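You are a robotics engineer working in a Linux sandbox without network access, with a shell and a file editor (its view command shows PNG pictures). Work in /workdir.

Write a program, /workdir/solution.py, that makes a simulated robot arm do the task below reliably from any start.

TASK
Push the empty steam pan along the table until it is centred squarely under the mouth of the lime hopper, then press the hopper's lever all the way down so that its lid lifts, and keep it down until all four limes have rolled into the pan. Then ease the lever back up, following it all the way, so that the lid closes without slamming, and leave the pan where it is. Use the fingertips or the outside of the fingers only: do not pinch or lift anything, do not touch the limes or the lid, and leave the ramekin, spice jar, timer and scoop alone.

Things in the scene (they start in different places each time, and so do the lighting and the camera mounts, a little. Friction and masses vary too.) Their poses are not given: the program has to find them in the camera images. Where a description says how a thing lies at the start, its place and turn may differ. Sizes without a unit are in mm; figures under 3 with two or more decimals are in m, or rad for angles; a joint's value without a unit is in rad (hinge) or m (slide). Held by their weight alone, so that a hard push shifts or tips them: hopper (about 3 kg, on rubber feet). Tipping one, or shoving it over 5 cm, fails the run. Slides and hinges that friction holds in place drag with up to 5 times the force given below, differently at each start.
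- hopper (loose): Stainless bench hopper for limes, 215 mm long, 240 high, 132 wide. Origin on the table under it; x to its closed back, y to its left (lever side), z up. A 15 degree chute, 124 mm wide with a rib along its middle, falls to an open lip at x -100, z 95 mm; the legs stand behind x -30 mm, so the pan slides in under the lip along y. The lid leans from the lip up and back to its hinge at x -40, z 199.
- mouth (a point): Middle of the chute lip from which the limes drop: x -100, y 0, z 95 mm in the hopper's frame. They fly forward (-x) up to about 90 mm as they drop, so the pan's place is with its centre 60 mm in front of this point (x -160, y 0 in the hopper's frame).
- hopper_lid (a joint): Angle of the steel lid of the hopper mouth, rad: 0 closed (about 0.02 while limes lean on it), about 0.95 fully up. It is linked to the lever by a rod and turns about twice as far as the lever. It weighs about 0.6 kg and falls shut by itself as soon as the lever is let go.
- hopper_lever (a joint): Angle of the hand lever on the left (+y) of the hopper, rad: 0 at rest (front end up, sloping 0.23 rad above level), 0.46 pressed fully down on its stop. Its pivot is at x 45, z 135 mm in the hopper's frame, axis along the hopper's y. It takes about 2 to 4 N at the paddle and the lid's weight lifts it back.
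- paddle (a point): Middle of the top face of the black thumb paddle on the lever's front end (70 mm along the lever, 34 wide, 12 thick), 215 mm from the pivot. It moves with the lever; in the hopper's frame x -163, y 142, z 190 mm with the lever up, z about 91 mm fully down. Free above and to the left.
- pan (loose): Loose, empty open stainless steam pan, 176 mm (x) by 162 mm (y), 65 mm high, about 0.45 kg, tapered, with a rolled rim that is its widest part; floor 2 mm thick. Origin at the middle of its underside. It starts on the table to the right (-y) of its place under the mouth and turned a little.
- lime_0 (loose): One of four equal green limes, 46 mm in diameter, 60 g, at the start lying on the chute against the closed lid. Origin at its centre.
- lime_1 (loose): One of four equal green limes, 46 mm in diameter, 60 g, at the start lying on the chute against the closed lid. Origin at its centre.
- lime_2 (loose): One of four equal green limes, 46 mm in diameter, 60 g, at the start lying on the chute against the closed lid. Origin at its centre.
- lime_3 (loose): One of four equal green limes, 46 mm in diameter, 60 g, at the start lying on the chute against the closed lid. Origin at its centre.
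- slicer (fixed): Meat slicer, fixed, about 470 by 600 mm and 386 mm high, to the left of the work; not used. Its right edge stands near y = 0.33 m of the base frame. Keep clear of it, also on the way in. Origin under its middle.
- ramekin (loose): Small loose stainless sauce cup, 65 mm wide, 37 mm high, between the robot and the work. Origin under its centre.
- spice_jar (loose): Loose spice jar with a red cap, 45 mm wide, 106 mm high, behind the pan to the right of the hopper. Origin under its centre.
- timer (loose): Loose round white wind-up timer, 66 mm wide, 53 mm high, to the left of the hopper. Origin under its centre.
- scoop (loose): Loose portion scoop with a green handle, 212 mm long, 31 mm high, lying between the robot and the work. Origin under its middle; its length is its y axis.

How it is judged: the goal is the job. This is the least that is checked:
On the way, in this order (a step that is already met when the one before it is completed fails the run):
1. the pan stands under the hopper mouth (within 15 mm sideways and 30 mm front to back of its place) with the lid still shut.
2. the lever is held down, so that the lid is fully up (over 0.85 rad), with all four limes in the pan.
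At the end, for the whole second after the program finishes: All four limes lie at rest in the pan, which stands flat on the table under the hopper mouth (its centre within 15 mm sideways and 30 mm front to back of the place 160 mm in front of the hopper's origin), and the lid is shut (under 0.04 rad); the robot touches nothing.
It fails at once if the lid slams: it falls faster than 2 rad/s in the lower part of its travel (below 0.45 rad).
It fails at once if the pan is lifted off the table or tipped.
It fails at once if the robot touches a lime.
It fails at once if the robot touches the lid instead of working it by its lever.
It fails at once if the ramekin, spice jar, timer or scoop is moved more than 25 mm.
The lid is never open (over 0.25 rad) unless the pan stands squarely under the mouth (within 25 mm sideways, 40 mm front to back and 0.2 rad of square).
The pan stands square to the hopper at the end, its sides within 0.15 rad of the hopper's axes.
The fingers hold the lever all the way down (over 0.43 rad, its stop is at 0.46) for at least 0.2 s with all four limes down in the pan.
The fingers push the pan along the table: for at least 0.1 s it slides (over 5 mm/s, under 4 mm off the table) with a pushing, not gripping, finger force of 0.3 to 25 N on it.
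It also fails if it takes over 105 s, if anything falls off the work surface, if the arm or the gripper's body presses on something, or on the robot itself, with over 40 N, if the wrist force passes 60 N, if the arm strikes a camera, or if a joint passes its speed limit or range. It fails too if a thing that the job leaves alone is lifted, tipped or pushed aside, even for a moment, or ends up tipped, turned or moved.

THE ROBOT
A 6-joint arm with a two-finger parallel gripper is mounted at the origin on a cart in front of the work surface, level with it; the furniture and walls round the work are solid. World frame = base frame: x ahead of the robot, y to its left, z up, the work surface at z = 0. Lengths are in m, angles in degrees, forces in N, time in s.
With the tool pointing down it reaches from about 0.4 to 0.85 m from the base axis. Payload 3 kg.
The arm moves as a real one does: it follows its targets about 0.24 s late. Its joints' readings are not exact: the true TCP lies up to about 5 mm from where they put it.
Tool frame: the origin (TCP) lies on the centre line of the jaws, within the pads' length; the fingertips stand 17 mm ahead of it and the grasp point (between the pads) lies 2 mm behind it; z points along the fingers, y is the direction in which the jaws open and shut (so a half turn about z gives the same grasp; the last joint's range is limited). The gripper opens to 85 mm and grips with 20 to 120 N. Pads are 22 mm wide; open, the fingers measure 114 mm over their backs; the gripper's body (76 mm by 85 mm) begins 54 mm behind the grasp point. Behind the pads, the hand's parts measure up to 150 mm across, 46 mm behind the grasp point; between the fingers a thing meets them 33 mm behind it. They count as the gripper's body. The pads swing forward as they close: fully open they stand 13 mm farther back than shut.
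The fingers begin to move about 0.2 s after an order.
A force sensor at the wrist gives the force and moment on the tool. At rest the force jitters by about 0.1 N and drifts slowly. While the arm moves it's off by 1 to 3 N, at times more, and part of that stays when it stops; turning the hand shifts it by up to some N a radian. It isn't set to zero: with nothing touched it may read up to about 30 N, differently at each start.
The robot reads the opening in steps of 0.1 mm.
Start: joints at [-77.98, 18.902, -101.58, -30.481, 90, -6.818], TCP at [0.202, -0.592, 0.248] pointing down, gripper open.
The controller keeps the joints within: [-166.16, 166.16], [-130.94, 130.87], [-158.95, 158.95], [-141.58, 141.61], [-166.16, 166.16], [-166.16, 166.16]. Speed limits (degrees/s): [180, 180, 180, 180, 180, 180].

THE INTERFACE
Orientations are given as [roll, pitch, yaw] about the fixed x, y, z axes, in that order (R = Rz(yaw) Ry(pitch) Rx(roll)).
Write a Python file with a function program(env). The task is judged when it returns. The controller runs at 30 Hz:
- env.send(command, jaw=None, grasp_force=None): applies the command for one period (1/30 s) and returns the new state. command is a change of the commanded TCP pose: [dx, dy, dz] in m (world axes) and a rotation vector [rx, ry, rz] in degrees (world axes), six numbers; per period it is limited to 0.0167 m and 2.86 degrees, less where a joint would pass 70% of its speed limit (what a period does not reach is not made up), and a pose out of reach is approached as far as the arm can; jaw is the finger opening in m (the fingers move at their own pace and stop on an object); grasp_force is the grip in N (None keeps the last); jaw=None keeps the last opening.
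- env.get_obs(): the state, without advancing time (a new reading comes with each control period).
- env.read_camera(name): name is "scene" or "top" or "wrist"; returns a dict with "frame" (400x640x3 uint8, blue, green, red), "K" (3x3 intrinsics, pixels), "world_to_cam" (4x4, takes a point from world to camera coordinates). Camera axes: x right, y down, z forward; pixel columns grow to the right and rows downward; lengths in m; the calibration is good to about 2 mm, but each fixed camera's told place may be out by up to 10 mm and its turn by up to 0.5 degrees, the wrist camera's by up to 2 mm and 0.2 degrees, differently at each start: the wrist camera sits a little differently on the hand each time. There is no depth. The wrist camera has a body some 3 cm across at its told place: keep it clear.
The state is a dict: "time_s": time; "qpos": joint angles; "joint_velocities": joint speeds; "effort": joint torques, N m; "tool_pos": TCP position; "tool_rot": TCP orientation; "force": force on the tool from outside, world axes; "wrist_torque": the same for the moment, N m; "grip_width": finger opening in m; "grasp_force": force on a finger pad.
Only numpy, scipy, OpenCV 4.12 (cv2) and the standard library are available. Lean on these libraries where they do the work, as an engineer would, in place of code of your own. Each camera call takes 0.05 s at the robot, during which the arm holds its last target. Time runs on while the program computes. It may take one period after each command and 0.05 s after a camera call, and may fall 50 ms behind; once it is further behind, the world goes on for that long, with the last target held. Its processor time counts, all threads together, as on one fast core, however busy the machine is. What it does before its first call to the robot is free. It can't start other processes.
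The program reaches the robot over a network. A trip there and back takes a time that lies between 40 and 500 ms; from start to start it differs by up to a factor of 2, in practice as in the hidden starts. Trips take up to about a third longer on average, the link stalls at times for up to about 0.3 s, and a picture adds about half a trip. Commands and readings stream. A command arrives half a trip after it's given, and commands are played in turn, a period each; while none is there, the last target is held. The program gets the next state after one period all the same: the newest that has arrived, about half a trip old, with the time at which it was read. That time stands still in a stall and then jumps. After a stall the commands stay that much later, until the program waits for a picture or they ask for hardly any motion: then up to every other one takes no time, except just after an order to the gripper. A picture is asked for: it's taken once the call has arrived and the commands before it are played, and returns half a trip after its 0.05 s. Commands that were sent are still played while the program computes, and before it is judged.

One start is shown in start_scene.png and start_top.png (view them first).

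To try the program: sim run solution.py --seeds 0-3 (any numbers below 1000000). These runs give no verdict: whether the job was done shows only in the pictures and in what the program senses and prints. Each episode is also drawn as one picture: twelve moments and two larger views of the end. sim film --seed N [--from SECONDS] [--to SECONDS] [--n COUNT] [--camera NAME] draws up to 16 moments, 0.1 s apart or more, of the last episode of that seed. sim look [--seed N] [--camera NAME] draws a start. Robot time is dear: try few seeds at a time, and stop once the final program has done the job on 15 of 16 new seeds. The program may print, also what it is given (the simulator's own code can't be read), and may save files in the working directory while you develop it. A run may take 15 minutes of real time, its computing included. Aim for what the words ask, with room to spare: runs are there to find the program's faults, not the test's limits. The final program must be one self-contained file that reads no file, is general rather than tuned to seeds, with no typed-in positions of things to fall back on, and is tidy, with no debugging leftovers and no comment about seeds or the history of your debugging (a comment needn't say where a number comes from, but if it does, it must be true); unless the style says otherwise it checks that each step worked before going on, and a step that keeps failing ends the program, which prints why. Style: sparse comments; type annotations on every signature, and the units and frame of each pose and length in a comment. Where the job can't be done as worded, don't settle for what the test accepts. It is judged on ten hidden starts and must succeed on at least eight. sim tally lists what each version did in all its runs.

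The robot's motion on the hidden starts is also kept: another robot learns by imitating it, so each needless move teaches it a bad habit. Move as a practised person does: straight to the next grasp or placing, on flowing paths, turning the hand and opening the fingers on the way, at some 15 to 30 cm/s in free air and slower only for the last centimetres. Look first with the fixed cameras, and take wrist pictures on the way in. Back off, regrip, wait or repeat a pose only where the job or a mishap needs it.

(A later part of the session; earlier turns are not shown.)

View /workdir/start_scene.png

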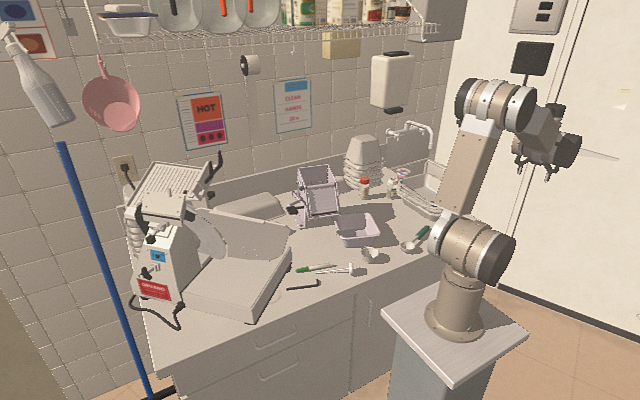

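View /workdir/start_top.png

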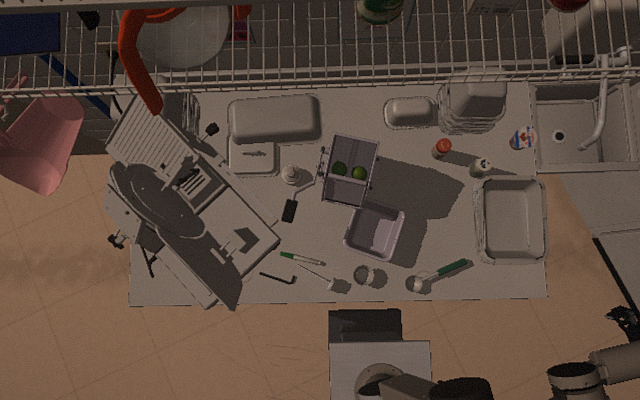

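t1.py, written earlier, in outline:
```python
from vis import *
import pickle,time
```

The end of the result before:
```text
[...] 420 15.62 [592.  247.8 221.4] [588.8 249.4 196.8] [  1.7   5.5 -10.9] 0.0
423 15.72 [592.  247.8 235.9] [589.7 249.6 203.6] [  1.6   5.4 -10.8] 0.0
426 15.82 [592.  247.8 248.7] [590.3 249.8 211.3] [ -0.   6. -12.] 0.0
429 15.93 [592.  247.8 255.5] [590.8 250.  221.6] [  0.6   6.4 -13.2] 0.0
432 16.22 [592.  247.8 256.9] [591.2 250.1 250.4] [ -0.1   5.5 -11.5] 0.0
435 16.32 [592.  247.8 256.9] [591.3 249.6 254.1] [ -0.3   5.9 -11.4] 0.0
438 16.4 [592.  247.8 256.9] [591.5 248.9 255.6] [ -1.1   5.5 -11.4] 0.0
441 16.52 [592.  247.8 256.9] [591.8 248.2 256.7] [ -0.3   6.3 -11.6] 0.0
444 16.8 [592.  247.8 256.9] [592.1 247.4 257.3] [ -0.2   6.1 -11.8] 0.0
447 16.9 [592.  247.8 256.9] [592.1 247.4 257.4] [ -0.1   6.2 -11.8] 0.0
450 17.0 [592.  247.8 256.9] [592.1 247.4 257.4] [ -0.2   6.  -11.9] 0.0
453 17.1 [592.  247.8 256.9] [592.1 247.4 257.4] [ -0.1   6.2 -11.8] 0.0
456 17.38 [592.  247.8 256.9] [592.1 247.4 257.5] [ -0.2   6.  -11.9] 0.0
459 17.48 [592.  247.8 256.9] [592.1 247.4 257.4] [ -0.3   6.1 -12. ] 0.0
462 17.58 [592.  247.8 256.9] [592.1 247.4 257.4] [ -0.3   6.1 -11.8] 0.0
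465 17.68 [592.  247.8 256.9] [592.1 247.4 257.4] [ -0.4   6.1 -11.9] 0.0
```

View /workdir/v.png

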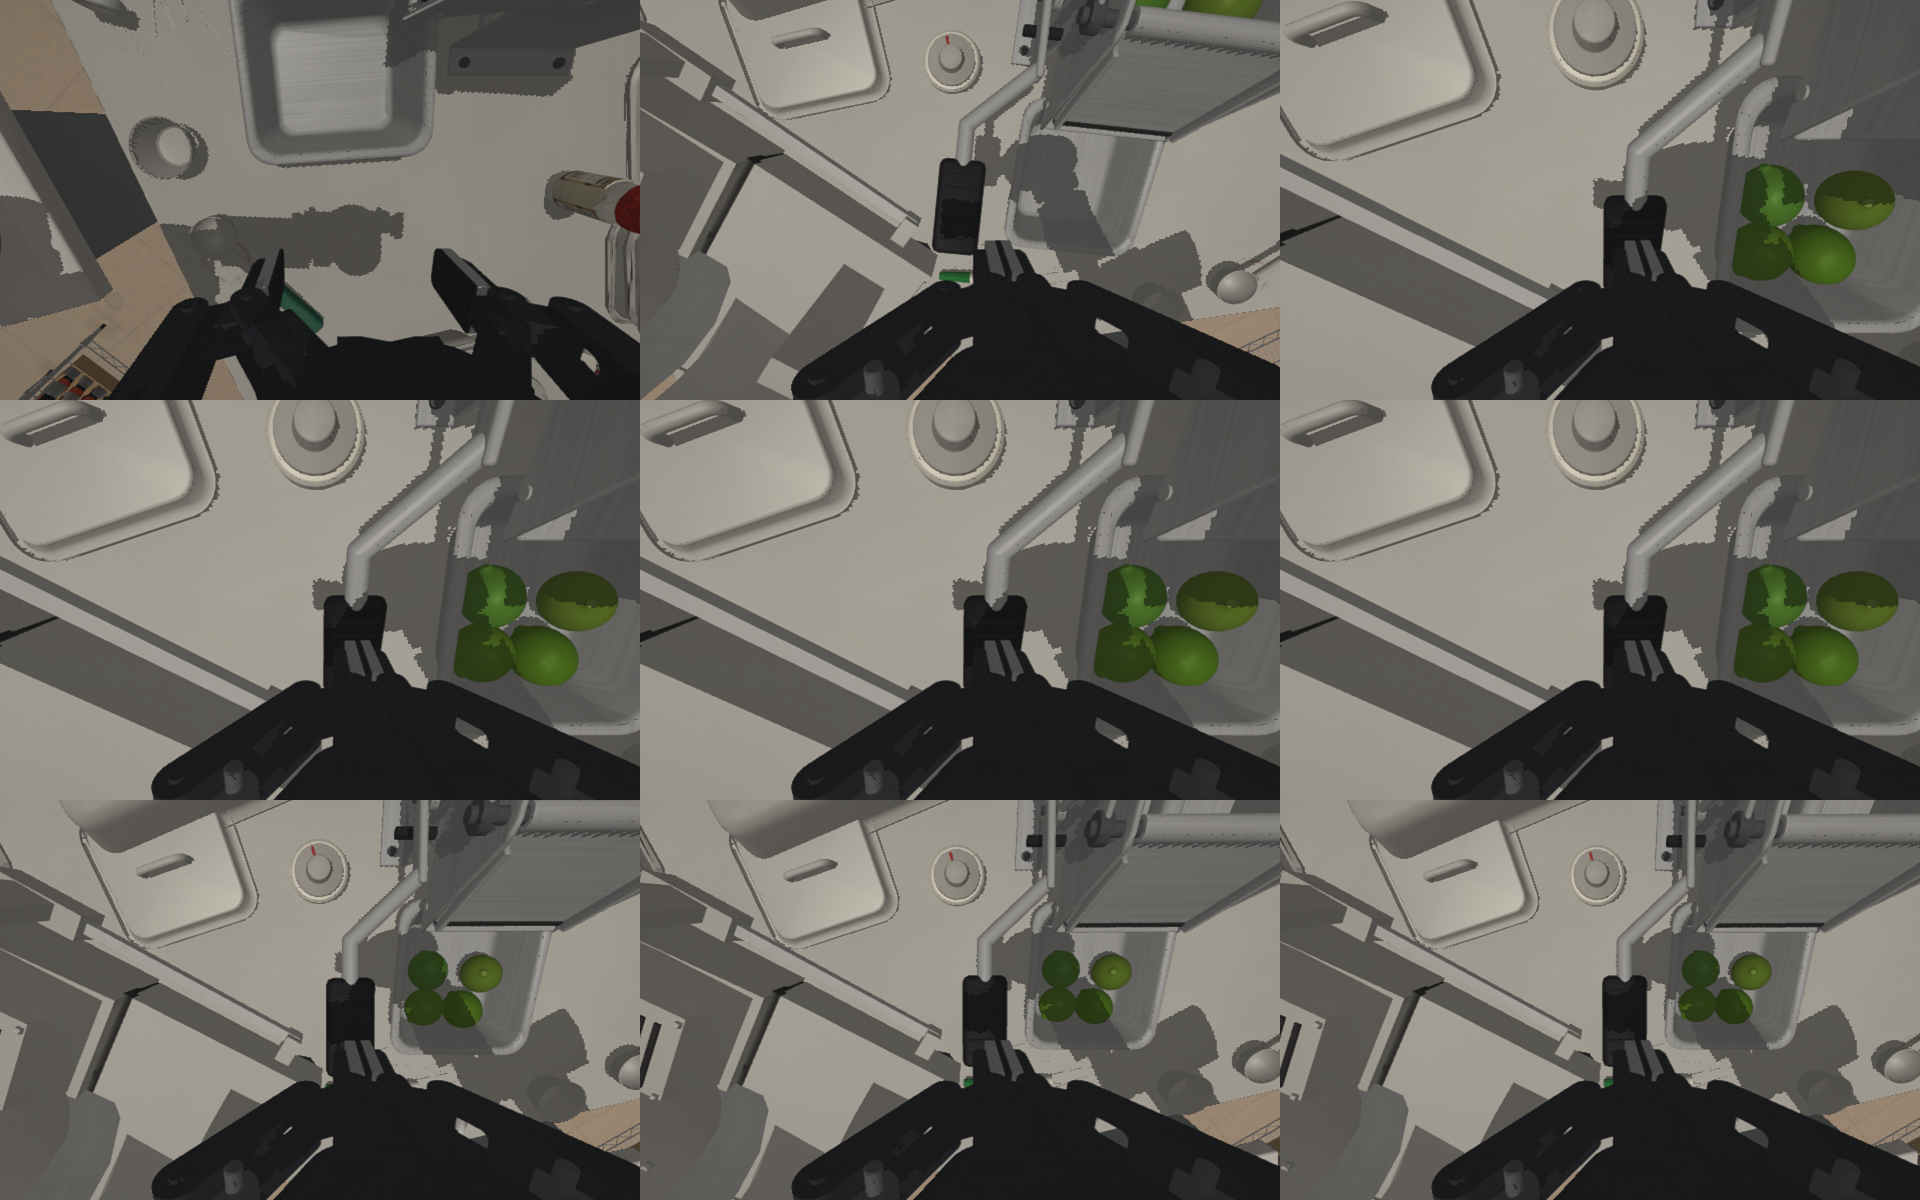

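```bash
cd /workdir; cat > t2.py <<'E'
from t1 import *
d=pickle.load(open('d/r000.pkl','rb')); S=d['shots']
h=np.array([0.706,0.064,0.0,-0.298])
ims=[]
for k in (2,8,10):
    v=View(S[k]); h2,s=locate(v,HOPPER_EDGES,h,0.009,height=True); print(h2*1000,s)
    g=v.gradient(1.0)
    for z in (-.009,-.006,-.003,0,.003,.006): 
        p,s=v.refine(HOPPER_EDGES,np.r_[h2[:2],z,h2[3]],g); print('  ',p*1000,round(s,3))
    p,s=locate(v,paddle_edges(0.),h2,0.006,height=True); print(' paddle only',to_base(p,on_lever(0,0,0,0))*1000,s)
    p,s=locate(v,PAN_EDGES,compose(h2,np.r_[PAN_PLACE,0]),0.02,to_base(h2,HOPPER_HULL),height=True); print(' pan',p*1000,s)
    ims.append(draw(v,[(HOPPER_EDGES,h2),(PAN_EDGES,p)],s=3,size=(320,300),gain=2))
v=View(S[6]); print(v.eye)
p,s=locate(v,paddle_edges(0.46),h,0.006,height=True); print(' paddle only',to_base(p,on_lever(0.46,0,0,0))*1000,s)
ims.append(draw(v,[(paddle_edges(0.46),p)],s=3,size=(320,300),gain=2.5))
cv2.imwrite('v2.png',np.vstack([np.hstack(ims[:2]),np.hstack(ims[2:])]))
E
python3 t2.py
```

View /workdir/v2.png

```text
[ 706.376   64.643    1.782 -296.447] 0.49678313852415656
   [ 706.121   63.692   -9.    -298.471] 0.332
   [ 706.696   66.24    -6.    -282.547] 0.383
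   [ 707.55    64.916   -3.    -287.325] 0.436
   [ 706.735   64.246    0.    -294.098] 0.481
   [ 705.933   63.983    3.    -299.803] 0.496
   [ 705.226   62.56     6.    -309.216] 0.457
 paddle only [589.193 248.561 180.343] 0.8725142839183218
 pan [ 556.647  110.727    2.42  -305.81 ] 0.3318044444458258
[ 706.454   64.294    4.322 -300.802] 0.37814129888278714
   [ 706.447   64.722   -9.    -289.39 ] 0.311
   [ 706.969   63.969   -6.    -293.399] 0.316
   [ 707.203   63.981   -3.    -296.368] 0.323
   [ 706.809   64.384    0.    -294.67 ] 0.349
   [ 706.6     64.685    3.    -297.192] 0.379
   [ 706.406   63.703    6.    -306.313] 0.373
 paddle only [589.731 248.806 183.068] 0.643631695376273
 pan [ 556.159  110.279    1.714 -314.232] 0.2615440467691714
[ 706.147   63.381    4.724 -306.467] 0.42172172377066347
   [ 705.948   64.197   -9.    -294.09 ] 0.325
   [ 708.095   64.382   -6.    -290.609] 0.36
   [ 707.435   64.818   -3.    -290.518] 0.392
   [ 706.184   62.754    0.    -303.211] 0.395
   [ 706.331   63.784    3.    -301.43 ] 0.417
   [ 706.147   63.381    6.    -306.467] 0.418
 paddle only [589.078 248.798 180.101] 0.7029103556362916
 pan [ 557.795  111.065    3.709 -311.499] 0.26901397540535354
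[0.662 0.247 0.232]
 paddle only [588.209 249.279  86.101] 0.48605680883875996
```

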